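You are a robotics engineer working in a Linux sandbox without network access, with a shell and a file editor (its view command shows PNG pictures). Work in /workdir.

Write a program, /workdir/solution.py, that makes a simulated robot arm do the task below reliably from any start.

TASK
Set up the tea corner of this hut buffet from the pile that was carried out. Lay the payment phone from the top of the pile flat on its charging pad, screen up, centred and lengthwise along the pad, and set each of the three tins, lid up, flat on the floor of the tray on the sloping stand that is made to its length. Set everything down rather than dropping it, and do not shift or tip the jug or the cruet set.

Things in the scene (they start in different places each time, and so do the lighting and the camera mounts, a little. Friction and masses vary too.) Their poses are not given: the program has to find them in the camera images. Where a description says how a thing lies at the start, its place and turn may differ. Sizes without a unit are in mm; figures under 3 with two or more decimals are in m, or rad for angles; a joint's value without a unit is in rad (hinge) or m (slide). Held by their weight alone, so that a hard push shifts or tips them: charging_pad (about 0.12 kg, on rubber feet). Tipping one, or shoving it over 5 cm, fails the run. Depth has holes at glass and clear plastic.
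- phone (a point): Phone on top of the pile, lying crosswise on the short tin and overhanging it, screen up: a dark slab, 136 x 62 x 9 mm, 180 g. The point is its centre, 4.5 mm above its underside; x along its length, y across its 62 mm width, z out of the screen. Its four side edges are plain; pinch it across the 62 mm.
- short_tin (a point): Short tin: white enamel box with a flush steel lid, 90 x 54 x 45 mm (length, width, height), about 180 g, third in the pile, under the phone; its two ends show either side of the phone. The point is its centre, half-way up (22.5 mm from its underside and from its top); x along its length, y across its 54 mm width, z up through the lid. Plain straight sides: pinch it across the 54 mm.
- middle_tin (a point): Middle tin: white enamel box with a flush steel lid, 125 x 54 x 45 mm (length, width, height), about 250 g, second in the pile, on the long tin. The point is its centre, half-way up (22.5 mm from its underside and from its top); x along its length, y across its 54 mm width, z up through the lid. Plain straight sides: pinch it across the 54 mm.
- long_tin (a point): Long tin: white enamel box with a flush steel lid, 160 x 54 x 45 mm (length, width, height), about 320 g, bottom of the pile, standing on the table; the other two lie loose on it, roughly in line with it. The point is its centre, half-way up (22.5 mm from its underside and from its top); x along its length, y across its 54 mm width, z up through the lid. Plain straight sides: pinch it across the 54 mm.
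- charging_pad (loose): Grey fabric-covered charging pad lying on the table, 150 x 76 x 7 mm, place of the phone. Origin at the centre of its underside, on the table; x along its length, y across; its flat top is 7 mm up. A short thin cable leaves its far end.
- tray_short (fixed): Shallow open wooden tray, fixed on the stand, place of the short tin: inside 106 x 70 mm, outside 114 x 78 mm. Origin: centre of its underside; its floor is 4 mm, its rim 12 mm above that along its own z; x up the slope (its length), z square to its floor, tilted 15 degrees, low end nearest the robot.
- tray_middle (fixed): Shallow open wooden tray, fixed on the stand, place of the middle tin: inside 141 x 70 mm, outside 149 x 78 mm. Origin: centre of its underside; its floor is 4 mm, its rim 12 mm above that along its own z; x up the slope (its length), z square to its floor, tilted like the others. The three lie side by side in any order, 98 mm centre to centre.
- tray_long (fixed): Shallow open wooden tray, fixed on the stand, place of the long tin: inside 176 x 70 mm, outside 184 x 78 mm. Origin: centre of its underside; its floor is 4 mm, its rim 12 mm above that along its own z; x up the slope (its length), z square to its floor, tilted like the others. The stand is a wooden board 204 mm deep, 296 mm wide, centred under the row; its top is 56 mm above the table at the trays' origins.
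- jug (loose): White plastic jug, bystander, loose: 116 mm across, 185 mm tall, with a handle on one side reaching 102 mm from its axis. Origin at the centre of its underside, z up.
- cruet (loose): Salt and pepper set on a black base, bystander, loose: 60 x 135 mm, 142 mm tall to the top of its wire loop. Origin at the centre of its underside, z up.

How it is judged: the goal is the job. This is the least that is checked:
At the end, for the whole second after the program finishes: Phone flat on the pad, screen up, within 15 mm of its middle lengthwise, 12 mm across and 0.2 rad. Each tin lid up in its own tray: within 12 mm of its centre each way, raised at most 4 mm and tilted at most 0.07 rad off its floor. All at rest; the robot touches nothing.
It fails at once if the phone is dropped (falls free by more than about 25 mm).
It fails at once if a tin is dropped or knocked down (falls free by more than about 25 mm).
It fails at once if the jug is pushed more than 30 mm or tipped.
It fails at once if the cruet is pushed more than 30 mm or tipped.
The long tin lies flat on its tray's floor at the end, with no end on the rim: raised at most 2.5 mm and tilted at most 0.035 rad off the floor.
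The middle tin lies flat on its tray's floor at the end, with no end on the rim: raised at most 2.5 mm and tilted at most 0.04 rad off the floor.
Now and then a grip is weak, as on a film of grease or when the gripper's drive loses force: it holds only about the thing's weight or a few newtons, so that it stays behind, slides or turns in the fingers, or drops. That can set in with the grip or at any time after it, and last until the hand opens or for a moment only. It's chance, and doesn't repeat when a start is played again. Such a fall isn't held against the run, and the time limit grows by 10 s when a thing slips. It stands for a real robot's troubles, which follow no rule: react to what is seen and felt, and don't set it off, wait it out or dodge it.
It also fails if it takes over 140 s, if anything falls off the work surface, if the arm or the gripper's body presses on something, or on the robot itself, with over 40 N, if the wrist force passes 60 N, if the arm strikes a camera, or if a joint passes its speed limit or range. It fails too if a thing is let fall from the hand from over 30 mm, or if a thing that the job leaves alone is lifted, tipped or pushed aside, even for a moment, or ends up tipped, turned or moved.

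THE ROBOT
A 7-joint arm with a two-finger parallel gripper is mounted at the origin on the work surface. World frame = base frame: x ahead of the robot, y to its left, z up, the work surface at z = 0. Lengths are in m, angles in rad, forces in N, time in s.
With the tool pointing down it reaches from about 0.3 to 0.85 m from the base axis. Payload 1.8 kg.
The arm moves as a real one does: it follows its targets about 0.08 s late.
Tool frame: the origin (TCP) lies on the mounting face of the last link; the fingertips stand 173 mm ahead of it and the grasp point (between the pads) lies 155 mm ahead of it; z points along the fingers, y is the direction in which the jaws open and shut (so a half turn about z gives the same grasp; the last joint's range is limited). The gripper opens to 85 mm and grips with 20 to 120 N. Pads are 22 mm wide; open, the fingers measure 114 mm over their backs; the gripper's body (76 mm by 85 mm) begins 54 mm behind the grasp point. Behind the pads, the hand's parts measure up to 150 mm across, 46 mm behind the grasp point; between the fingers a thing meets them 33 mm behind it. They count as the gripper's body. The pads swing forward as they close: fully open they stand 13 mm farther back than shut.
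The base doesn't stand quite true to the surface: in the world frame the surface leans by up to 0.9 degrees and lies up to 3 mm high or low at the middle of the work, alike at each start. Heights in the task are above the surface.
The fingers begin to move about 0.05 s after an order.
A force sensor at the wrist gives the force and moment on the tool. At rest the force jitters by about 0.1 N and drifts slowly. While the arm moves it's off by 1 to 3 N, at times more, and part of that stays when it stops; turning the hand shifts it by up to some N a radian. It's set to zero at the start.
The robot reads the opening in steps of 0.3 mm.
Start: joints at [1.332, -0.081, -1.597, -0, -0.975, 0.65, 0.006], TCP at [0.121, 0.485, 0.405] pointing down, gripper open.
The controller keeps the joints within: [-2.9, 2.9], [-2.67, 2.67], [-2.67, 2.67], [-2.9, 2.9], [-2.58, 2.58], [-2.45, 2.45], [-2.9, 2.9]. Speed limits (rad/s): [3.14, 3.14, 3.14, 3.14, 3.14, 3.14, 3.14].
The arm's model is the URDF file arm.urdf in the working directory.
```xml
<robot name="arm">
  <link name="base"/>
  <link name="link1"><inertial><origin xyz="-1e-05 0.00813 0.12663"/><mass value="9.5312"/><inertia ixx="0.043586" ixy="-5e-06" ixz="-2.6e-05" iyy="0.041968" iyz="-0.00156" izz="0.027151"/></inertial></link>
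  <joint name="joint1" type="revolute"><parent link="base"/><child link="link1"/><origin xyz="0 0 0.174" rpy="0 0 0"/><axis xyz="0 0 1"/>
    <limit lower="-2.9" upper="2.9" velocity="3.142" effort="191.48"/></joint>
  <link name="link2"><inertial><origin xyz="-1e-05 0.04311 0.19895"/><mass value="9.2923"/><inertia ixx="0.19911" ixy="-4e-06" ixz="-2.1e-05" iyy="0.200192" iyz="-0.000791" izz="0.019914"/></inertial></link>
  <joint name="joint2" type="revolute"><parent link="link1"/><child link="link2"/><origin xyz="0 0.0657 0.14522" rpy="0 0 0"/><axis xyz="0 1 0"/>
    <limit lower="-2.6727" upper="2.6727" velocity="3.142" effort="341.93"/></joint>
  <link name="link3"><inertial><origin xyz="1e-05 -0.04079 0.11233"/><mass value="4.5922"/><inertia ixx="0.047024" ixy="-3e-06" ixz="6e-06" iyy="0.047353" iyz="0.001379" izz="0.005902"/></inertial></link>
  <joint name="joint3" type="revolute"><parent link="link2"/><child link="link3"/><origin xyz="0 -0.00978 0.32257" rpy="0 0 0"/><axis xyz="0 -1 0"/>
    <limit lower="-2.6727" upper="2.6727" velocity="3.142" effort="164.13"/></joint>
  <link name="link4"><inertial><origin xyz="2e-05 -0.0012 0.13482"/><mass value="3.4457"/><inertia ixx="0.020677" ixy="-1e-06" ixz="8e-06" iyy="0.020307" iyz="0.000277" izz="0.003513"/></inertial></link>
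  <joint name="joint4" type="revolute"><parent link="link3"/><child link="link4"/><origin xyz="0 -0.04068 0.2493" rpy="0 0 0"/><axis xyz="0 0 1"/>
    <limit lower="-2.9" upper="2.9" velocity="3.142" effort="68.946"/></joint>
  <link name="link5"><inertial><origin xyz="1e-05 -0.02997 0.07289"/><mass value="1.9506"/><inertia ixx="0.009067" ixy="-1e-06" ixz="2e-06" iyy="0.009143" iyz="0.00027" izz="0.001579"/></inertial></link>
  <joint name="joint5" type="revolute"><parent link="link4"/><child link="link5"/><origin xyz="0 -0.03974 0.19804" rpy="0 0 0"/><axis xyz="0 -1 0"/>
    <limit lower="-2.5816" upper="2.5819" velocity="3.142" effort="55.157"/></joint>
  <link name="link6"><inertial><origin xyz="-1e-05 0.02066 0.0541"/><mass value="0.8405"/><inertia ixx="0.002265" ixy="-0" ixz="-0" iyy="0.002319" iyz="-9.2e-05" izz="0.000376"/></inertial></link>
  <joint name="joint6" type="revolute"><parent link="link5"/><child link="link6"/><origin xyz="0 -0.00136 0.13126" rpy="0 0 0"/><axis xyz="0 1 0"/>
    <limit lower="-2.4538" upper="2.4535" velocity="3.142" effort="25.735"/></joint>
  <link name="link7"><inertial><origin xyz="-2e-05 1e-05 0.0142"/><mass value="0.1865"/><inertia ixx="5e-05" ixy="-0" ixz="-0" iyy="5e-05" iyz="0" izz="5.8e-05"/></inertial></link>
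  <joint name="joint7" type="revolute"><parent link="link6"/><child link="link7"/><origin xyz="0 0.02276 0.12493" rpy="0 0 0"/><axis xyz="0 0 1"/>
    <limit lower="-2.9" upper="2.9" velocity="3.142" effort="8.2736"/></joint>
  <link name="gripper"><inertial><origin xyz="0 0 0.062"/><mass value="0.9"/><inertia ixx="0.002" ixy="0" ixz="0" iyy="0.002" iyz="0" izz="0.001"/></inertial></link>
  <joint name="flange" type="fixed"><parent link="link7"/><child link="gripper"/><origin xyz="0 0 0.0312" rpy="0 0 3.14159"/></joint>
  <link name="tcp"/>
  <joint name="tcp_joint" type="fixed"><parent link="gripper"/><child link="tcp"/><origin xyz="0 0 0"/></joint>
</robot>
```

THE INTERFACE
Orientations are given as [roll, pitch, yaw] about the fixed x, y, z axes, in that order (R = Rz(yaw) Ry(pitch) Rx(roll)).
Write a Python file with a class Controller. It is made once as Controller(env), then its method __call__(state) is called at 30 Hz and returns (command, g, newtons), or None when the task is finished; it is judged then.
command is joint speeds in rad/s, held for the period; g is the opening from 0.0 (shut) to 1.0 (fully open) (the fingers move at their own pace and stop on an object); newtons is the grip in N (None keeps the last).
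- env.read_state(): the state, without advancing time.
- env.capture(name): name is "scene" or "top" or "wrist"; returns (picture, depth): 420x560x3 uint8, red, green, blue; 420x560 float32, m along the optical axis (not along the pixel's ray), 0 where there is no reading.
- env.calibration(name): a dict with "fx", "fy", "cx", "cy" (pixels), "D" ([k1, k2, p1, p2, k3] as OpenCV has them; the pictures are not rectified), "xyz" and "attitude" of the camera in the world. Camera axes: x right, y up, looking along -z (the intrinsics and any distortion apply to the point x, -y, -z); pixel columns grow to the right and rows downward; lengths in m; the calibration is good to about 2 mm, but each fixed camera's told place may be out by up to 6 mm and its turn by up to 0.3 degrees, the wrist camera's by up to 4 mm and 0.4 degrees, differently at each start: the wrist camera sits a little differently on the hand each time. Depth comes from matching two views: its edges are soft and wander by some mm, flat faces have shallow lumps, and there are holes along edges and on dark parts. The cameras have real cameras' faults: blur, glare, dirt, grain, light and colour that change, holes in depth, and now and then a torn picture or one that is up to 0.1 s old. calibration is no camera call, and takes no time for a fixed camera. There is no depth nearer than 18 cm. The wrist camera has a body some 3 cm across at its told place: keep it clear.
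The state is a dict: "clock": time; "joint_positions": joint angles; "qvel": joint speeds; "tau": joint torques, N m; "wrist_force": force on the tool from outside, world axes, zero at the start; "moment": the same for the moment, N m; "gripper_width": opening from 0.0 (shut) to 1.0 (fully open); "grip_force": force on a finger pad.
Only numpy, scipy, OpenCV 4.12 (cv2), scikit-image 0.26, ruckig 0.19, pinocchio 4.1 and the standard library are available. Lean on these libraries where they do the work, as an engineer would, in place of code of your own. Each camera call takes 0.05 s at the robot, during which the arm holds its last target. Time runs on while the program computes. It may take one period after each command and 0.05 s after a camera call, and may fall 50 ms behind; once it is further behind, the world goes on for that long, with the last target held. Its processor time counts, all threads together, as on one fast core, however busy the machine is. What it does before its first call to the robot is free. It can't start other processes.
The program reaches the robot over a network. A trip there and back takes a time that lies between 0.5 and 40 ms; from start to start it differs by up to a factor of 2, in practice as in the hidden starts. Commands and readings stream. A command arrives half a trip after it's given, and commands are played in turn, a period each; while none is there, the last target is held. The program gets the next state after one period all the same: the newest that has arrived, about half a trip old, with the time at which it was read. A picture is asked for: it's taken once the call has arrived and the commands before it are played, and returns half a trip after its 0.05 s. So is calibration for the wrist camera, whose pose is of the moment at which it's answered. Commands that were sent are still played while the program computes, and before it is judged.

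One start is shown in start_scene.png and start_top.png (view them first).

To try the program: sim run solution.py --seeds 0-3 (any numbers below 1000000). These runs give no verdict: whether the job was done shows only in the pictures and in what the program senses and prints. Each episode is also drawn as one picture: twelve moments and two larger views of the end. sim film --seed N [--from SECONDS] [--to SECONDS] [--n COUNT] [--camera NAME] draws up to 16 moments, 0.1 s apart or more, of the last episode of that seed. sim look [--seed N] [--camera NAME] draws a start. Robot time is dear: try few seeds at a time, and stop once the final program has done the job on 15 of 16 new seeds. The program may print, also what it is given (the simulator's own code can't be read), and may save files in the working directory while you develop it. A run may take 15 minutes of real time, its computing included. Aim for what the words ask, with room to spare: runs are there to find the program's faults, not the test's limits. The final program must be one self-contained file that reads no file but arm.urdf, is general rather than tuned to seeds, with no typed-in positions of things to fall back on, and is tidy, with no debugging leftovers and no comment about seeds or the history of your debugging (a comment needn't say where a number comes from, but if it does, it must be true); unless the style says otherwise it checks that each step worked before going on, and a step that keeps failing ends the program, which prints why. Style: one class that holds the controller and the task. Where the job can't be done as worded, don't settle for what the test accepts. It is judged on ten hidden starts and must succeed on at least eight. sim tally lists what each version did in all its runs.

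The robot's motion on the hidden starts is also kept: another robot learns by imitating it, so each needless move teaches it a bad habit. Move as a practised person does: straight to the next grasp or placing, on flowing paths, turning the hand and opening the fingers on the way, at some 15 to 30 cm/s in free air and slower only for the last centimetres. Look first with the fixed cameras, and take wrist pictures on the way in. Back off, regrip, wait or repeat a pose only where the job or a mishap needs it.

View /workdir/start_scene.png

View /workdir/start_top.png

```bash
cd /workdir; ls -la; sim --help; sim run --help; sim film --help; sim look --help; nproc; python -V; cat arm.urdf | head -5
```

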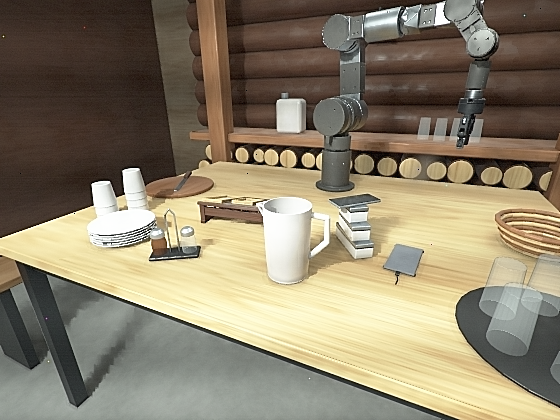

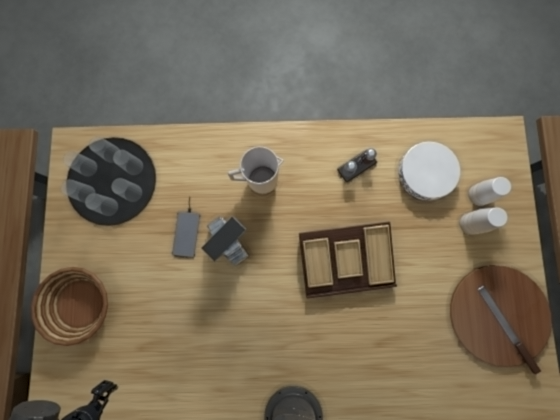

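```text
total 596
drwxr-xr-x  3 agent agent   4096 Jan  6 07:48 .
drwxr-xr-x 23 root  root    4096 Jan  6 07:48 ..
-rw-r--r--  1 agent agent   3490 Jan  1  1970 arm.urdf
drwxr-xr-x  2 agent agent   4096 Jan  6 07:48 pics
-rw-r--r--  1 agent agent 362388 Jan  1  1970 start_scene.png
-rw-r--r--  1 agent agent 228619 Jan  1  1970 start_top.png
usage: sim [-h] {run,look,film,tally} ...

positional arguments:
  {run,look,film,tally}

options:
  -h, --help            show this help message and exit
usage: sim run [-h] [--seeds SEEDS] [--film] program

positional arguments:
  program

options:
  -h, --help     show this help message and exit
  --seeds SEEDS
  --film
usage: sim film [-h] [--seed SEED] [--from START] [--to STOP] [--n N]
                [--camera CAMERA]

options:
  -h, --help       show this help message and exit
  --seed SEED
  --from START
  --to STOP
  --n N
  --camera CAMERA
usage: sim look [-h] [--seed SEED] [--camera CAMERA]

options:
  -h, --help       show this help message and exit
  --seed SEED
  --camera CAMERA
4
Python 3.13.15
<robot name="arm">
  <link name="base"/>
  <link name="link1"><inertial><origin xyz="-1e-05 0.00813 0.12663"/><mass value="9.5312"/><inertia ixx="0.043586" ixy="-5e-06" ixz="-2.6e-05" iyy="0.041968" iyz="-0.00156" izz="0.027151"/></inertial></link>
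  <joint name="joint1" type="revolute"><parent link="base"/><child link="link1"/><origin xyz="0 0 0.174" rpy="0 0 0"/><axis xyz="0 0 1"/>
    <limit lower="-2.9" upper="2.9" velocity="3.142" effort="191.48"/></joint>
```

```bash
cd /workdir; mkdir -p data; cat > grab.py <<'E'
import numpy as np, pickle, time, os
class Controller:
    def __init__(s, env):
        s.env=env
        d={'state':env.read_state()}
        for n in ['top','scene','wrist']:
            d[n]=[env.capture(n) for _ in range(3 if n!='wrist' else 1)]
            d[n+'_cal']=env.calibration(n)
            print(n,d[n+'_cal'])
        print(d['state'], env.read_state()['clock'])
        i=len(os.listdir('/workdir/data'))
        pickle.dump(d,open(f'/workdir/data/g{i}_{os.getpid()}.pkl','wb'))
    def __call__(s,st): return None
E
time sim run grab.py --seeds 0-7; ls data pics
```

```text
seed 0: ran (1.8 s)
  peaks (forces smoothed over 0.04 s; joint_speed as a share of its limit): {'wrist_N': 0.9, 'joint_speed': 0.01}
  printed:
    top {'fx': 370.37, 'fy': 370.37, 'cx': 279.5, 'cy': 209.5, 'D': array([-0.05,  0.06,  0.  ,  0.  ,  0.  ]), 'xyz': array([0.45771696, 0.00566245, 1.24745579]), 'attitude': array([ 0.16199166,  0.00200304, -1.5598235 ])}
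    scene {'fx': 305.08333333333337, 'fy': 305.08333333333337, 'cx': 279.7916666666667, 'cy': 209.79166666666666, 'D': array([0., 0., 0., 0., 0.]), 'xyz': array([1.39263938, 0.3110452 , 0.42924757]), 'attitude': array([ 1.18631054, -0.00799541,  1.95900003])}
    wrist {'fx': 378.34999999999997, 'fy': 378.175, 'cx': 280.375, 'cy': 209.85, 'D': array([-0.028 ,  0.0185,  0.    ,  0.    ,  0.    ]), 'xyz': array([0.12937581, 0.56119585, 0.36312003]), 'attitude': array([-0.33200076,  0.00162048, -0.24490241])}
    {'clock': 0.0, 'joint_positions': array([ 1.33208426e+00, -7.57414014e-02, -1.60897625e+00,  1.30414841e-03,
           -9.77217924e-01,  6.50311144e-01,  6.23870239e-03]), 'qvel': array([-0.00167663,  0.01986048, -0.0330825 ,  0.00497307, -0.01068275,
            0.00831324,  0.00013776]), 'tau': array([  0.2046256 , -34.03438644,  36.95289661,  -1.7238895 ,
             2.15155926,   0.04976819,   0.03796125]), 'wrist_force': array([0., 0., 0.]), 'moment': array([-0.00195474, -0.0012644 , -0.00294024]), 'grip_force': 0.0, 'gripper_width': 0.9985948477751755} 0.4917
seed 1: ran (1.81 s)
  peaks (forces smoothed over 0.04 s; joint_speed as a share of its limit): {'wrist_N': 0.9, 'joint_speed': 0.01}
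  printed:
    top {'fx': 370.37, 'fy': 370.37, 'cx': 279.5, 'cy': 209.5, 'D': array([-0.05,  0.06,  0.  ,  0.  ,  0.  ]), 'xyz': array([0.45719861, 0.02638169, 1.22938911]), 'attitude': array([ 0.16653514, -0.02416819, -1.55678574])}
    scene {'fx': 305.08333333333337, 'fy': 305.08333333333337, 'cx': 279.7916666666667, 'cy': 209.79166666666666, 'D': array([0., 0., 0., 0., 0.]), 'xyz': array([1.37678746, 0.33179228, 0.42962827]), 'attitude': array([1.16212498, 0.01993873, 1.99219043])}
    wrist {'fx': 378.34999999999997, 'fy': 378.175, 'cx': 280.375, 'cy': 209.85, 'D': array([-0.028 ,  0.0185,  0.    ,  0.    ,  0.    ]), 'xyz': array([0.12939867, 0.56127893, 0.36334718]), 'attitude': array([-0.33151739,  0.00159491, -0.24489103])}
    {'clock': 0.0, 'joint_positions': array([ 1.33210882e+00, -7.57188963e-02, -1.60901050e+00,  1.27970482e-03,
           -9.77210987e-01,  6.50376098e-01,  6.19016415e-03]), 'qvel': array([-0.00157579,  0.02011657, -0.0317669 ,  0.0055696 , -0.01059619,
            0.00778982,  0.00033532]), 'tau': array([  0.2101638 , -33.99317693,  36.97270752,  -1.67483417,
             2.18826818,   0.06559553,   0.03731602]), 'wrist_force': array([0., 0., 0.]), 'moment': array([ 0.00290145, -0.00663839,  0.00196404]), 'grip_force': 0.0, 'gripper_width': 0.9985948477751755} 0.5
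seed 2: ran (1.87 s)
  peaks (forces smoothed over 0.04 s; joint_speed as a share of its limit): {'wrist_N': 0.9, 'joint_speed': 0.01}
  printed:
    top {'fx': 370.37, 'fy': 370.37, 'cx': 279.5, 'cy': 209.5, 'D': array([-0.05,  0.06,  0.  ,  0.  ,  0.  ]), 'xyz': array([ 0.45500942, -0.00227986,  1.23055192]), 'attitude': array([ 0.16089843,  0.03311862, -1.56824366])}
    scene {'fx': 305.08333333333337, 'fy': 305.08333333333337, 'cx': 279.7916666666667, 'cy': 209.79166666666666, 'D': array([0., 0., 0., 0., 0.]), 'xyz': array([1.36519783, 0.33729647, 0.42365102]), 'attitude': array([ 1.19959455, -0.01777776,  1.99085316])}
    wrist {'fx': 378.34999999999997, 'fy': 378.175, 'cx': 280.375, 'cy': 209.85, 'D': array([-0.028 ,  0.0185,  0.    ,  0.    ,  0.    ]), 'xyz': array([0.12941618, 0.56129901, 0.3634192 ]), 'attitude': array([-0.3313754 ,  0.00157776, -0.24490797])}
    {'clock': 0.0, 'joint_positions': array([ 1.33214187e+00, -7.57180558e-02, -1.60899471e+00,  1.30185842e-03,
           -9.77237704e-01,  6.50395800e-01,  6.20652977e-03]), 'qvel': array([-0.00055722,  0.02039169, -0.03209817,  0.00447035, -0.01068131,
            0.00743798,  0.00012216]), 'tau': array([ 2.03882160e-01, -3.40310026e+01,  3.69111166e+01, -1.72433900e+00,
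            2.16284905e+00,  5.25650168e-02, -6.61336247e-03]), 'wrist_force': array([0., 0., 0.]), 'moment': array([ 0.00073072,  0.00381222, -0.00207628]), 'grip_force': 0.0, 'gripper_width': 0.9985948477751755} 0.5583
seed 3: ran (1.81 s)
  peaks (forces smoothed over 0.04 s; joint_speed as a share of its limit): {'wrist_N': 0.9, 'joint_speed': 0.01}
  printed:
    top {'fx': 370.37, 'fy': 370.37, 'cx': 279.5, 'cy': 209.5, 'D': array([-0.05,  0.06,  0.  ,  0.  ,  0.  ]), 'xyz': array([ 0.48369181, -0.00587398,  1.26364772]), 'attitude': array([ 0.12117156,  0.00678156, -1.55590065])}
    scene {'fx': 305.08333333333337, 'fy': 305.08333333333337, 'cx': 279.7916666666667, 'cy': 209.79166666666666, 'D': array([0., 0., 0., 0., 0.]), 'xyz': array([1.38220008, 0.33708461, 0.42444657]), 'attitude': array([1.21628512, 0.00503291, 2.00183629])}
    wrist {'fx': 378.34999999999997, 'fy': 378.175, 'cx': 280.375, 'cy': 209.85, 'D': array([-0.028 ,  0.0185,  0.    ,  0.    ,  0.    ]), 'xyz': array([0.12938619, 0.56124004, 0.36323834]), 'attitude': array([-0.33174894,  0.00160768, -0.24489571])}
    {'clock': 0.0, 'joint_positions': array([ 1.33211805e+00, -7.57224743e-02, -1.60901923e+00,  1.29906771e-03,
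           -9.77177936e-01,  6.50363159e-01,  6.21427321e-03]), 'qvel': array([-9.17157856e-04,  2.05277868e-02, -3.26474934e-02,  4.63090509e-03,
           -1.10153907e-02,  6.84684122e-03,  3.22381588e-05]), 'tau': array([  0.24572056, -34.0134047 ,  36.93263168,  -1.7619737 ,
             2.16177768,   0.07648406,   0.04591662]), 'wrist_force': array([0., 0., 0.]), 'moment': array([-0.00193104, -0.0026845 , -0.00410507]), 'grip_force': 0.0, 'gripper_width': 0.9985948477751755} 0.5
seed 4: ran (1.81 s)
  peaks (forces smoothed over 0.04 s; joint_speed as a share of its limit): {'wrist_N': 0.9, 'joint_speed': 0.01}
  printed:
    top {'fx': 370.37, 'fy': 370.37, 'cx': 279.5, 'cy': 209.5, 'D': array([-0.05,  0.06,  0.  ,  0.  ,  0.  ]), 'xyz': array([ 0.47372754, -0.00285074,  1.25321653]), 'attitude': array([ 0.16148239,  0.00689537, -1.59784304])}
    scene {'fx': 305.08333333333337, 'fy': 305.08333333333337, 'cx': 279.7916666666667, 'cy': 209.79166666666666, 'D': array([0., 0., 0., 0., 0.]), 'xyz': array([1.40573785, 0.32774756, 0.41887078]), 'attitude': array([ 1.24285065, -0.01927966,  1.96967506])}
    wrist {'fx': 378.34999999999997, 'fy': 378.175, 'cx': 280.375, 'cy': 209.85, 'D': array([-0.028 ,  0.0185,  0.    ,  0.    ,  0.    ]), 'xyz': array([0.12939977, 0.56127806, 0.36334735]), 'attitude': array([-0.33151739,  0.00159491, -0.24489103])}
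    {'clock': 0.0, 'joint_positions': array([ 1.33211460e+00, -7.57178624e-02, -1.60900164e+00,  1.31875825e-03,
           -9.77205864e-01,  6.50361485e-01,  6.16098365e-03]), 'qvel': array([-1.18644055e-03,  1.98398492e-02, -3.28279838e-02,  5.13569341e-03,
           -1.07509230e-02,  7.12827680e-03,  3.04502749e-05]), 'tau': array([ 2.18670911e-01, -3.40643536e+01,  3.69175724e+01, -1.71678165e+00,
            2.14303096e+00,  1.06816509e-01, -1.65963631e-02]), 'wrist_force': array([0., 0., 0.]), 'moment': array([ 0.00762482, -0.00547646,  0.00818818]), 'grip_force': 0.0, 'gripper_width': 0.9985948477751755} 0.5
seed 5: ran (1.79 s)
  peaks (forces smoothed over 0.04 s; joint_speed as a share of its limit): {'wrist_N': 0.9, 'joint_speed': 0.01}
  printed:
    top {'fx': 370.37, 'fy': 370.37, 'cx': 279.5, 'cy': 209.5, 'D': array([-0.05,  0.06,  0.  ,  0.  ,  0.  ]), 'xyz': array([0.46082569, 0.0053591 , 1.26083377]), 'attitude': array([ 0.15253623, -0.00329272, -1.57771327])}
    scene {'fx': 305.08333333333337, 'fy': 305.08333333333337, 'cx': 279.7916666666667, 'cy': 209.79166666666666, 'D': array([0., 0., 0., 0., 0.]), 'xyz': array([1.40483529, 0.33224122, 0.42595881]), 'attitude': array([1.21996155e+00, 1.84903028e-03, 1.99003515e+00])}
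    wrist {'fx': 378.34999999999997, 'fy': 378.175, 'cx': 280.375, 'cy': 209.85, 'D': array([-0.028 ,  0.0185,  0.    ,  0.    ,  0.    ]), 'xyz': array([0.1293738 , 0.56119799, 0.36311698]), 'attitude': array([-0.33200076,  0.00162048, -0.24490241])}
    {'clock': 0.0, 'joint_positions': array([ 1.33211990e+00, -7.57439010e-02, -1.60900803e+00,  1.26161906e-03,
           -9.77201199e-01,  6.50330629e-01,  6.15354595e-03]), 'qvel': array([-0.00132529,  0.01953482, -0.03230172,  0.00496232, -0.01071144,
            0.00639671, -0.00036935]), 'tau': array([  0.2358593 , -34.07436274,  36.95534156,  -1.7809422 ,
             2.1355946 ,   0.0423307 ,   0.05477823]), 'wrist_force': array([0., 0., 0.]), 'moment': array([-0.00064438,  0.00172481,  0.0027649 ]), 'grip_force': 0.0, 'gripper_width': 0.9985948477751755} 0.4833
seed 6: ran (1.8 s)
  peaks (forces smoothed over 0.04 s; joint_speed as a share of its limit): {'wrist_N': 0.9, 'joint_speed': 0.01}
  printed:
    top {'fx': 370.37, 'fy': 370.37, 'cx': 279.5, 'cy': 209.5, 'D': array([-0.05,  0.06,  0.  ,  0.  ,  0.  ]), 'xyz': array([0.45286084, 0.01033823, 1.22750959]), 'attitude': array([ 0.18109336, -0.01174151, -1.55258357])}
    scene {'fx': 305.08333333333337, 'fy': 305.08333333333337, 'cx': 279.7916666666667, 'cy': 209.79166666666666, 'D': array([0., 0., 0., 0., 0.]), 'xyz': array([1.3946611 , 0.33899353, 0.43428997]), 'attitude': array([ 1.18755889, -0.01376684,  1.98384794])}
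    wrist {'fx': 378.34999999999997, 'fy': 378.175, 'cx': 280.375, 'cy': 209.85, 'D': array([-0.028 ,  0.0185,  0.    ,  0.    ,  0.    ]), 'xyz': array([0.12938724, 0.56123925, 0.36323827]), 'attitude': array([-0.33174894,  0.00160768, -0.24489571])}
    {'clock': 0.0, 'joint_positions': array([ 1.33208205e+00, -7.57479344e-02, -1.60900891e+00,  1.28853264e-03,
           -9.77245865e-01,  6.50391561e-01,  6.19603422e-03]), 'qvel': array([-9.41610883e-04,  1.97858674e-02, -3.27314605e-02,  5.18669852e-03,
           -1.08750426e-02,  7.08614765e-03,  9.57527422e-05]), 'tau': array([ 2.53618583e-01, -3.39953124e+01,  3.69546553e+01, -1.71649690e+00,
            2.11738517e+00,  7.36884667e-02,  8.54433468e-03]), 'wrist_force': array([0., 0., 0.]), 'moment': array([0.00335449, 0.00122074, 0.00155584]), 'grip_force': 0.0, 'gripper_width': 0.9985948477751755} 0.4917
seed 7: ran (1.84 s)
  peaks (forces smoothed over 0.04 s; joint_speed as a share of its limit): {'wrist_N': 0.9, 'joint_speed': 0.01}
  printed:
    top {'fx': 370.37, 'fy': 370.37, 'cx': 279.5, 'cy': 209.5, 'D': array([-0.05,  0.06,  0.  ,  0.  ,  0.  ]), 'xyz': array([0.44200436, 0.00556573, 1.23771129]), 'attitude': array([ 0.17991887,  0.01421051, -1.54116053])}
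    scene {'fx': 305.08333333333337, 'fy': 305.08333333333337, 'cx': 279.7916666666667, 'cy': 209.79166666666666, 'D': array([0., 0., 0., 0., 0.]), 'xyz': array([1.36796851, 0.31755541, 0.40429408]), 'attitude': array([1.19954906, 0.02448034, 1.97147031])}
    wrist {'fx': 378.34999999999997, 'fy': 378.175, 'cx': 280.375, 'cy': 209.85, 'D': array([-0.028 ,  0.0185,  0.    ,  0.    ,  0.    ]), 'xyz': array([0.12942966, 0.56134991, 0.36356009]), 'attitude': array([-0.33107572,  0.0015649 , -0.24489439])}
    {'clock': 0.0, 'joint_positions': array([ 1.33209105e+00, -7.57170249e-02, -1.60901414e+00,  1.25218866e-03,
           -9.77205666e-01,  6.50338582e-01,  6.19474342e-03]), 'qvel': array([-0.00095585,  0.02020659, -0.03194553,  0.00457787, -0.01076129,
            0.00753618, -0.00022777]), 'tau': array([ 2.89183439e-01, -3.40595775e+01,  3.68861175e+01, -1.67836183e+00,
            2.14000100e+00,  5.46375323e-03,  4.09900595e-02]), 'wrist_force': array([0., 0., 0.]), 'moment': array([-0.00409474,  0.00274219,  0.00742876]), 'grip_force': 0.0, 'gripper_width': 0.9985948477751755} 0.5333
8 run
data:
g0_922.pkl
g1_923.pkl
g2_920.pkl
g3_921.pkl
g4_2496.pkl
g5_2502.pkl
g6_2499.pkl
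g7_2503.pkl

pics:

real	0m12.471s
user	0m0.026s
sys	0m0.000s
```

```bash
cd /workdir; cat > viz.py <<'E'
import numpy as np, pickle, glob, cv2
from scipy.spatial.transform import Rotation as Rot
def cloud(depth,cal):
    K=np.array([[cal['fx'],0,cal['cx']],[0,cal['fy'],cal['cy']],[0,0,1]])
    v,u=np.mgrid[:420,:560]
    n=cv2.undistortPoints(np.stack([u,v],-1).reshape(-1,1,2).astype(np.float32),K,np.array(cal['D'])).reshape(420,560,2)
    r=np.stack([n[...,0],-n[...,1],-np.ones((420,560))],-1)
    R=Rot.from_euler('xyz',cal['attitude']).as_matrix()
    return (r*depth[...,None])@R.T+cal['xyz']
if __name__=='__main__':
  ims=[];hs=[];sc=[]
  for f in sorted(glob.glob('data/g*.pkl')):
    d=pickle.load(open(f,'rb'))
    im,dp=d['top'][0]
    P=cloud(dp,d['top_cal'])
    h=cv2.applyColorMap(np.clip((P[...,2]+0.02)/0.2*255,0,255).astype(np.uint8),cv2.COLORMAP_TURBO); h[dp==0]=0
    ims.append(cv2.resize(im[110:370,110:450,::-1],None,fx=1.5,fy=1.5,interpolation=cv2.INTER_CUBIC)); hs.append(cv2.resize(h[110:370,110:450],None,fx=1.5,fy=1.5,interpolation=cv2.INTER_NEAREST)); sc.append(d['scene'][0][0][120:360,30:500,::-1])
  g=lambda a:np.vstack([np.hstack(a[:3]),np.hstack(a[3:6]),np.hstack(a[6:8]+[a[0]*0])])
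  cv2.imwrite('a.png',g(ims));cv2.imwrite('b.png',g(hs));cv2.imwrite('c.png',g(sc))
E
python viz.py
```

View /workdir/a.png

View /workdir/b.png

View /workdir/c.png

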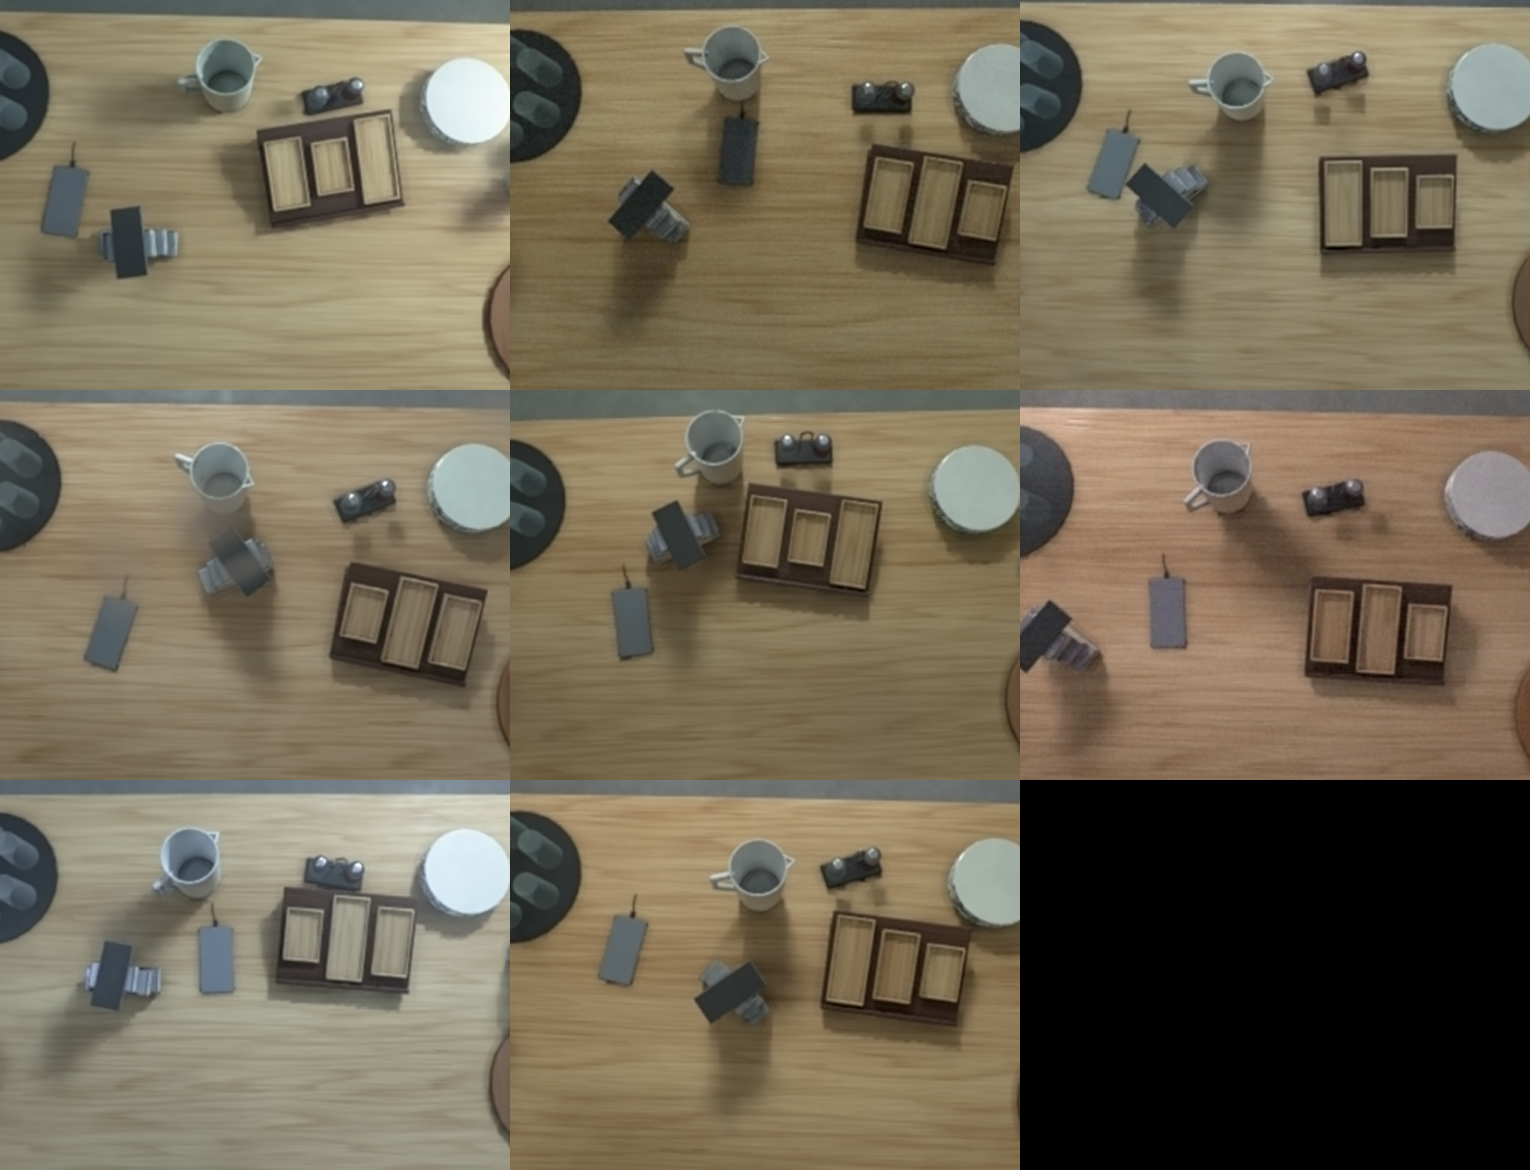

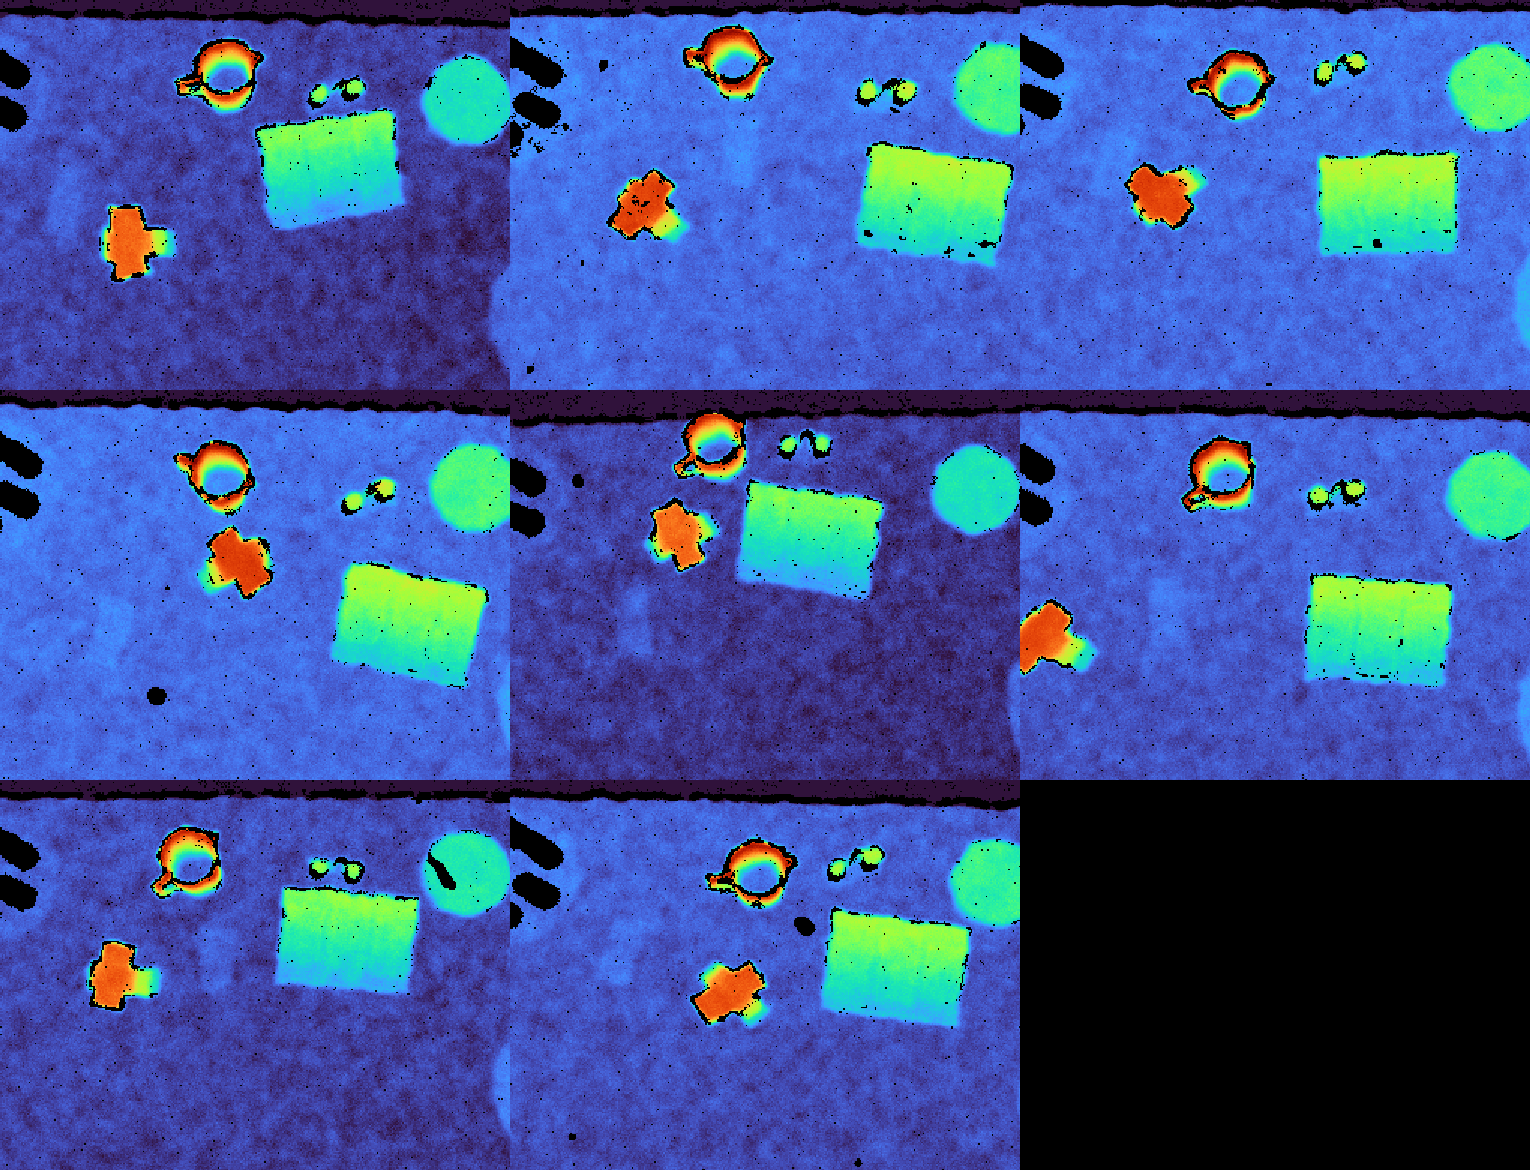

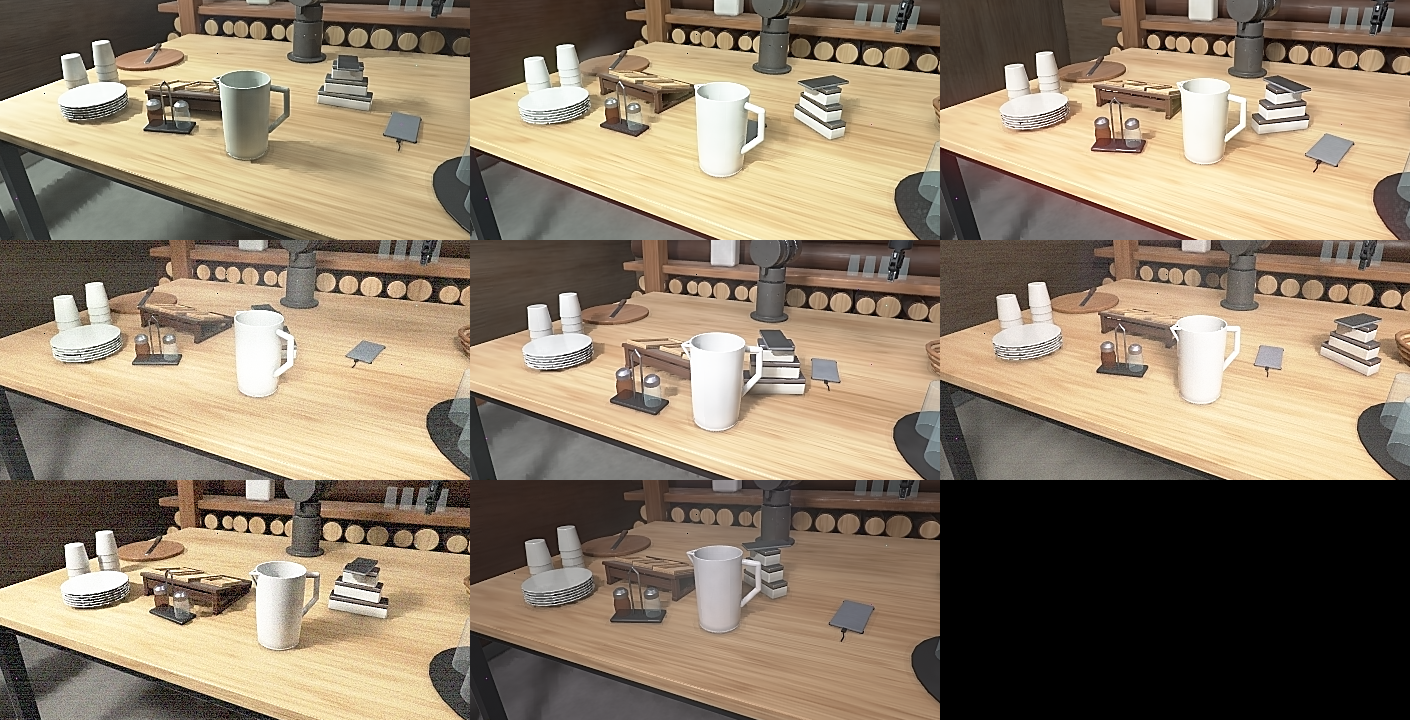

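```bash
cd /workdir; cat > k.py <<'E'
from viz import *
import pinocchio as pin
np.set_printoptions(precision=4,suppress=True,linewidth=150)
m=pin.buildModelFromUrdf('arm.urdf');da=m.createData();fid=m.getFrameId('tcp')
for f in sorted(glob.glob('data/g*.pkl')):
    d=pickle.load(open(f,'rb'))
    pin.framesForwardKinematics(m,da,d['state']['joint_positions']);T=da.oMf[fid].homogeneous
    c=d['wrist_cal'];C=np.eye(4);C[:3,:3]=Rot.from_euler('xyz',c['attitude']).as_matrix();C[:3,3]=c['xyz']
    X=np.linalg.inv(T)@C
    if 'g0' in f: print(T);print(X)
    for n in ['top','wrist','scene']:
        im,dp=d[n][0];P=cloud(dp,d[n+'_cal'])[dp>0]
        if n!='wrist':P=P[(P[:,0]>.2)&(P[:,0]<.85)&(abs(P[:,1])<.5)]
        P=P[abs(P[:,2])<.04]
        k=np.ones(len(P),bool)
        for t in (.015,.008,.006,.005):
            A=np.c_[P[:,0]-.55,P[:,1],np.ones(len(P))]
            w=np.linalg.lstsq(A[k],P[k,2],rcond=None)[0];r=P[:,2]-A@w;k=abs(r)<t
        print(f[5:7],n,w,r[k].std().round(4),k.mean().round(2),end=' | ')
    print()
d=pickle.load(open(sorted(glob.glob('data/g*.pkl'))[0],'rb'))
im,dp=d['wrist'][0]
cv2.imwrite('a.png',np.hstack([im[...,::-1],cv2.applyColorMap(np.clip(dp/.6*255,0,255).astype(np.uint8),cv2.COLORMAP_TURBO)]))
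E
python k.py
```

View /workdir/a.png

```text
[[ 0.2423  0.9702 -0.0058  0.1202]
 [ 0.97   -0.2424 -0.0184  0.4823]
 [-0.0193 -0.0012 -0.9998  0.3955]
 [ 0.      0.      0.      1.    ]]
[[-0.0001  0.9517  0.3072  0.0794]
 [ 1.     -0.0001  0.0004 -0.0102]
 [ 0.0004  0.3072 -0.9517  0.0307]
 [ 0.      0.      0.      1.    ]]
g0 top [ 0.0077  0.007  -0.007 ] 0.0025 0.77 | g0 wrist [-0.0001  0.0043 -0.0008] 0.0008 1.0 | g0 scene [ 0.0105  0.0053 -0.0013] 0.0021 0.85 | 
g1 top [0.0089 0.0038 0.0058] 0.0025 0.8 | g1 wrist [ 0.0051  0.0044 -0.0022] 0.0008 1.0 | g1 scene [0.0041 0.005  0.0005] 0.002 0.85 | 
g2 top [ 0.0062 -0.0018  0.0062] 0.0025 0.79 | g2 wrist [-0.0014  0.0043 -0.    ] 0.0008 1.0 | g2 scene [ 0.0067  0.0008 -0.0007] 0.002 0.82 | 
g3 top [0.005  0.002  0.0063] 0.0025 0.79 | g3 wrist [-0.004   0.0051 -0.0031] 0.0008 1.0 | g3 scene [0.0041 0.0061 0.0061] 0.002 0.87 | 
g4 top [ 0.0065  0.0047 -0.0089] 0.0025 0.78 | g4 wrist [-0.      0.004  -0.0045] 0.0008 1.0 | g4 scene [0.0041 0.0017 0.0045] 0.0021 0.86 | 
g5 top [ 0.0095 -0.0008  0.0011] 0.0025 0.79 | g5 wrist [-0.0007  0.004   0.0014] 0.0008 1.0 | g5 scene [ 0.0073  0.0039 -0.0021] 0.002 0.83 | 
g6 top [ 0.0073  0.003  -0.0055] 0.0025 0.77 | g6 wrist [ 0.0026  0.0051 -0.0037] 0.0008 1.0 | g6 scene [ 0.0038 -0.0005  0.0052] 0.002 0.83 | 
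g7 top [ 0.0128  0.0018 -0.0011] 0.0025 0.79 | g7 wrist [ 0.0022  0.0017 -0.0012] 0.0008 1.0 | g7 scene [0.0039 0.0042 0.0024] 0.002 0.85 |
```

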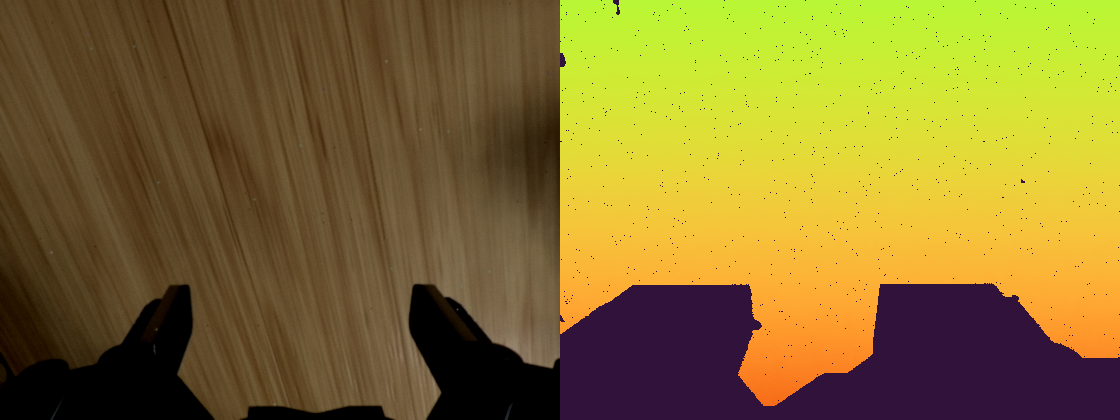

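```bash
cd /workdir; cat > k2.py <<'E'
from viz import *
a=[]
for f in sorted(glob.glob('data/g*.pkl')):
    d=pickle.load(open(f,'rb'))
    im=d['wrist'][0][0][...,::-1]
    im=(255*(im/255.)**.6).astype(np.uint8)
    a.append(cv2.resize(np.hstack([im[260:350,130:220],im[260:350,385:475]]),None,fx=4,fy=4,interpolation=cv2.INTER_NEAREST))
cv2.imwrite('a.png',np.vstack([np.hstack(a[i:i+2]) for i in range(0,8,2)]))
E
python k2.py
```

View /workdir/a.png

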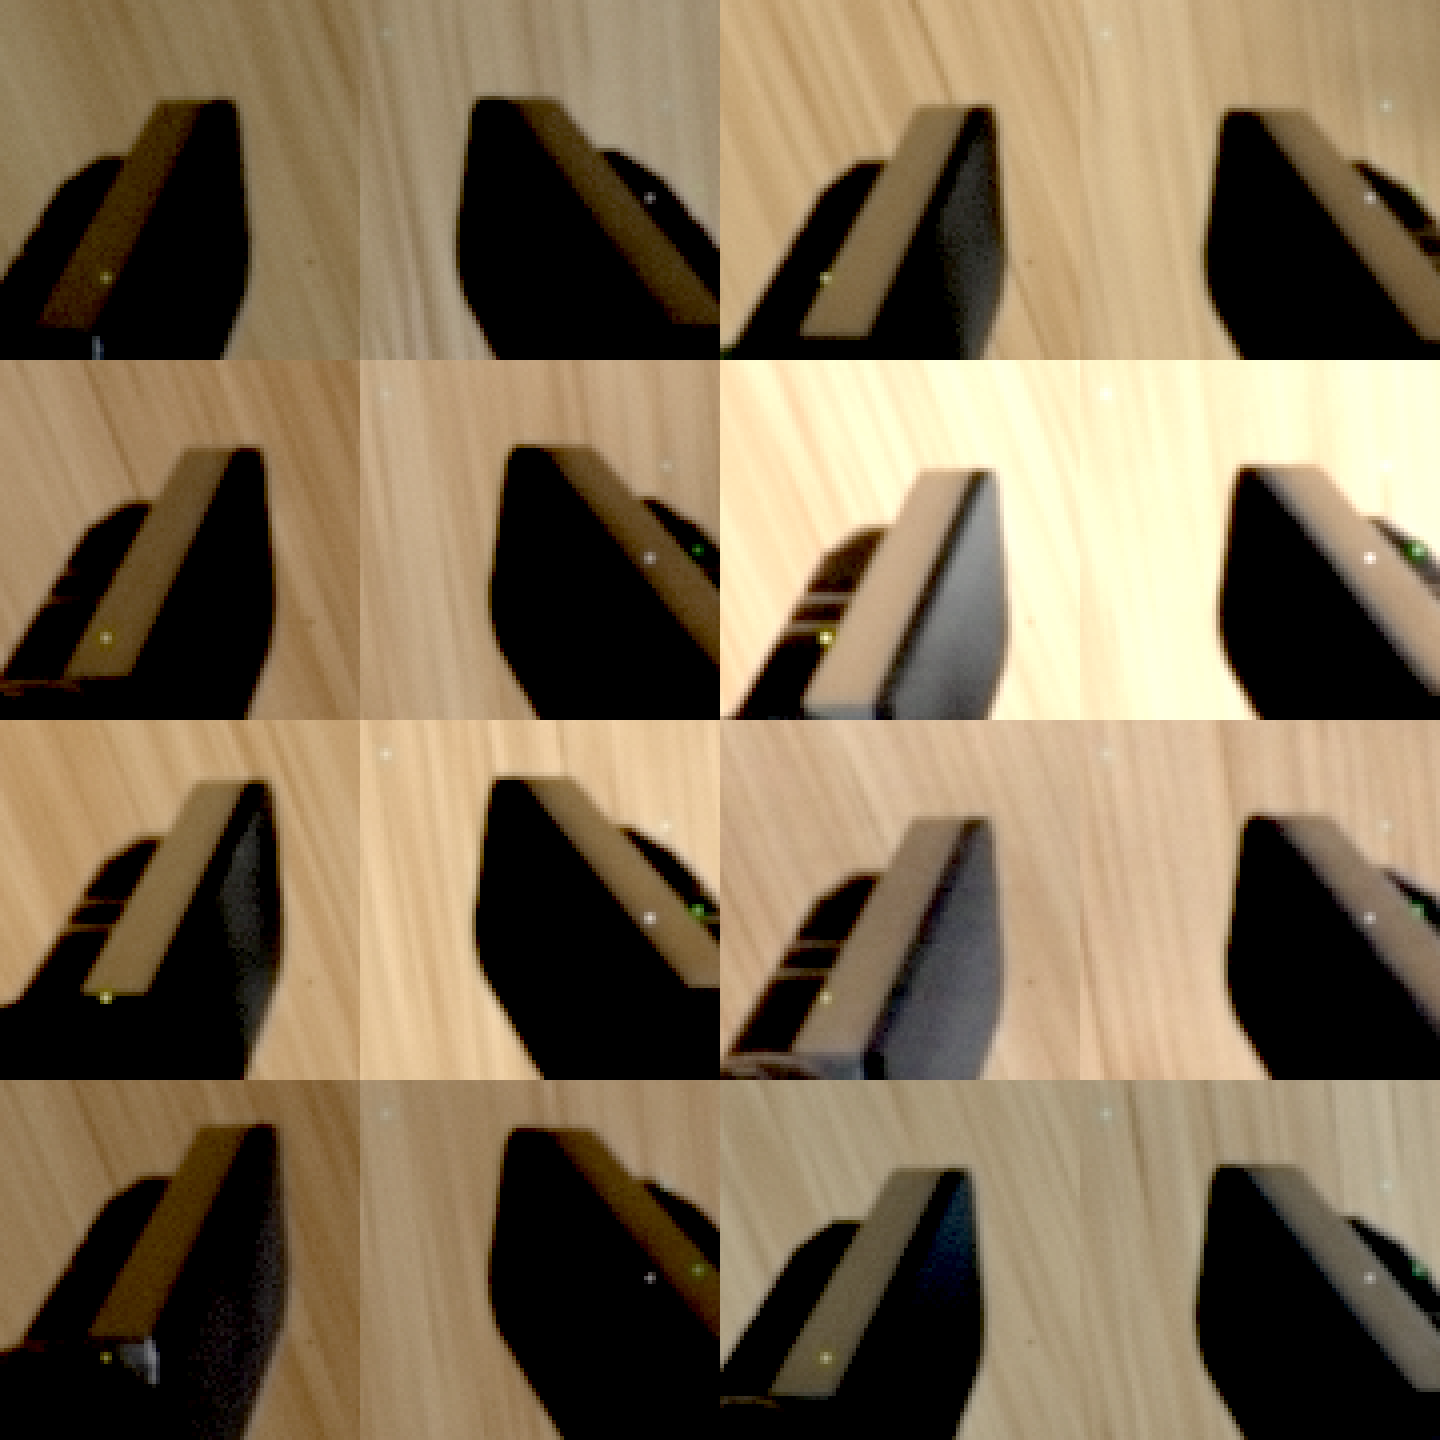

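```bash
cd /workdir; cat > per.py <<'E'
import itertools, numpy as np, cv2
from types import SimpleNamespace as Record
from scipy.spatial.transform import Rotation
cv2.setNumThreads(1)
SLOPE=np.radians(15)
def pose(xyz=(0,0,0),rpy=(0,0,0)):
    T=np.eye(4);T[:3,:3]=Rotation.from_euler('xyz',rpy).as_matrix();T[:3,3]=xyz;return T
def apply(T,p): return p@T[:3,:3].T+T[:3,3]
def make_view(im,dp,cal):
    K=np.array([[cal['fx'],0,cal['cx']],[0,cal['fy'],cal['cy']],[0,0,1]])
    m=cv2.initUndistortRectifyMap(K,np.array(cal['D']),None,K,(560,420),cv2.CV_32FC1)
    v,u=np.mgrid[:420,:560]
    rays=np.stack([(u-K[0,2])/K[0,0],(v-K[1,2])/K[1,1],np.ones(u.shape)],-1).astype(np.float32)
    dp=cv2.remap(dp,*m,cv2.INTER_NEAREST)
    return Record(K=K,rgb=cv2.remap(im,*m,cv2.INTER_LINEAR).astype(np.float32),depth=dp,points=rays*dp[...,None],T=pose(cal['xyz'],cal['attitude'])@np.diag([1,-1,-1,1.]))
def fit_plane(p,tols):
    A=np.c_[p[:,:2],np.ones(len(p))];w=np.array([0,0,np.median(p[:,2])])
    for t in tols:
        k=abs(p[:,2]-A@w)<t
        w=np.linalg.lstsq(A[k],p[k,2],rcond=None)[0]
    return w
def flatten(view,plane,half,res):
    nx,ny=(2*round(h/res)+1 for h in half)
    C=np.linalg.inv(view.T)@plane
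    G=np.array([[res,0,-res*(nx//2)],[0,res,-res*(ny//2)],[0,0,1]])
    H=view.K@C[:3,[0,1,3]]@G
    rgb=cv2.warpPerspective(view.rgb,H,(nx,ny),flags=cv2.INTER_LINEAR|cv2.WARP_INVERSE_MAP,borderMode=cv2.BORDER_REPLICATE)
    p=cv2.warpPerspective(view.points,H,(nx,ny),flags=cv2.INTER_NEAREST|cv2.WARP_INVERSE_MAP)
    h=(p-C[:3,3].astype(np.float32))@C[:3,2].astype(np.float32);h[p[...,2]==0]=np.nan
    return rgb,h
def rect(size,res,n,centre=(0,0)):
    a=(np.arange(n)-n//2)*res
    f=lambda c,s:np.clip((s/2-abs(a-c))/res+.5,0,1)
    return np.outer(f(centre[1],size[1]),f(centre[0],size[0])).astype(np.float32)
def match(feat,tmpl,yaws,res):
    n=len(tmpl);best=(-np.inf,None)
    for y in yaws:
        t=cv2.warpAffine(tmpl,cv2.getRotationMatrix2D((n//2,n//2),-np.degrees(y),1),(n,n))
        s=cv2.filter2D(feat,-1,t,borderType=cv2.BORDER_CONSTANT)
        _,v,_,(c,r)=cv2.minMaxLoc(s)
        if v>best[0]:best=(v,pose(((c-feat.shape[1]//2)*res,(r-feat.shape[0]//2)*res,0),(0,0,y)))
    return best
def outline(size,res,m):
    n=2*round((np.hypot(*size)/2+2*m)/res)+1
    a=rect(size,res,n);b=rect((size[0]+2*m,size[1]+2*m),res,n)-a
    return .5*(a/a.sum()-b/b.sum())
E
cat > t1.py <<'E'
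from per import *
import pickle,glob,time
out=[]
for f in sorted(glob.glob('data/g*.pkl')):
    d=pickle.load(open(f,'rb'));v=make_view(*d['top'][0],d['top_cal'])
    t0=time.time()
    P=apply(v.T,v.points[::3,::3].reshape(-1,3));P=P[(P[:,0]>.2)&(P[:,0]<.85)&(abs(P[:,1])<.5)&(abs(P[:,2])<.03)]
    w=fit_plane(P,(.015,.008,.005))
    table=pose((.55,0,w@[.55,0,1]),(w[1],-w[0],0))
    res=.004
    rgb,h=flatten(v,table@pose((0,0,.144)),(.3,.55),res)
    feat=np.where(np.isnan(h),0,np.where(abs(h)<.012,1,-1)).astype(np.float32)
    s,T=match(feat,outline((.136,.062),res,.012),np.radians(np.arange(-90,90,5)),res)
    phone=table@pose((0,0,.144))@T
    rgb,h=flatten(v,table@pose((0,0,.007)),(.3,.55),res)
    warm=np.log((rgb[...,0]+5)/(rgb[...,2]+5))
    med=np.median(warm)
    grey=np.clip((med-warm)/.2-1,-1,1); 
    grey2=np.where(h>.02,0,grey).astype(np.float32)
    s2,T=match(grey2,outline((.150,.076),res,.012),np.radians(np.arange(-90,90,5)),res)
    pad=table@pose((0,0,.007))@T
    print(f,round(s,2),phone[:3,3].round(3),round(s2,2),pad[:3,3].round(3),np.degrees(np.arctan2(pad[1,0],pad[0,0])).round(),med,time.time()-t0)
    rgb,h=flatten(v,table@pose((0,0,.06)),(.3,.55),res)
    ok=np.isfinite(h).astype(np.float32);hs=cv2.GaussianBlur(np.nan_to_num(h),(0,0),3)/(cv2.GaussianBlur(ok,(0,0),3)+1e-6)
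    gy,gx=np.gradient(hs,res)
    m=(abs(np.hypot(gx,gy)-.27)<.15)&(abs(hs)<.04)&(gx>0)
    out.append(np.vstack([np.clip((med-warm)*300+100,0,255),m*255]).astype(np.uint8))
cv2.imwrite('a.png',np.hstack(out))
E
python t1.py
```

View /workdir/a.png

```text
data/g0_922.pkl 0.71 [0.457 0.247 0.138] 0.75 [0.542 0.416 0.003] -10.0 0.2790901 0.16742539405822754
data/g1_923.pkl 0.63 [0.525 0.275 0.151] 0.74 [0.65  0.096 0.014] -5.0 0.4458136 0.16283440589904785
data/g2_920.pkl 0.58 [0.521 0.236 0.15 ] 0.64 [0.602 0.372 0.013] -20.0 0.31201935 0.16388726234436035
data/g3_921.pkl 0.66 [0.593 0.044 0.151] 0.64 [0.45  0.324 0.013] -15.0 0.3018915 0.16409826278686523
data/g4_2496.pkl 0.62 [0.673 0.179 0.137] 0.66 [ 0.502  0.304 -0.001] 5.0 0.4114869 0.16073846817016602
data/g5_2502.pkl 0.63 [0.457 0.452 0.144] 0.66 [0.514 0.232 0.008] 5.0 0.41677675 0.16362261772155762
data/g6_2499.pkl 0.67 [0.541 0.288 0.139] 0.71 [0.586 0.088 0.002] 0.0 0.1472531 0.16535139083862305
data/g7_2503.pkl 0.7 [0.512 0.096 0.143] 0.71 [0.61  0.348 0.007] -10.0 0.44040337 0.1676623821258545
```

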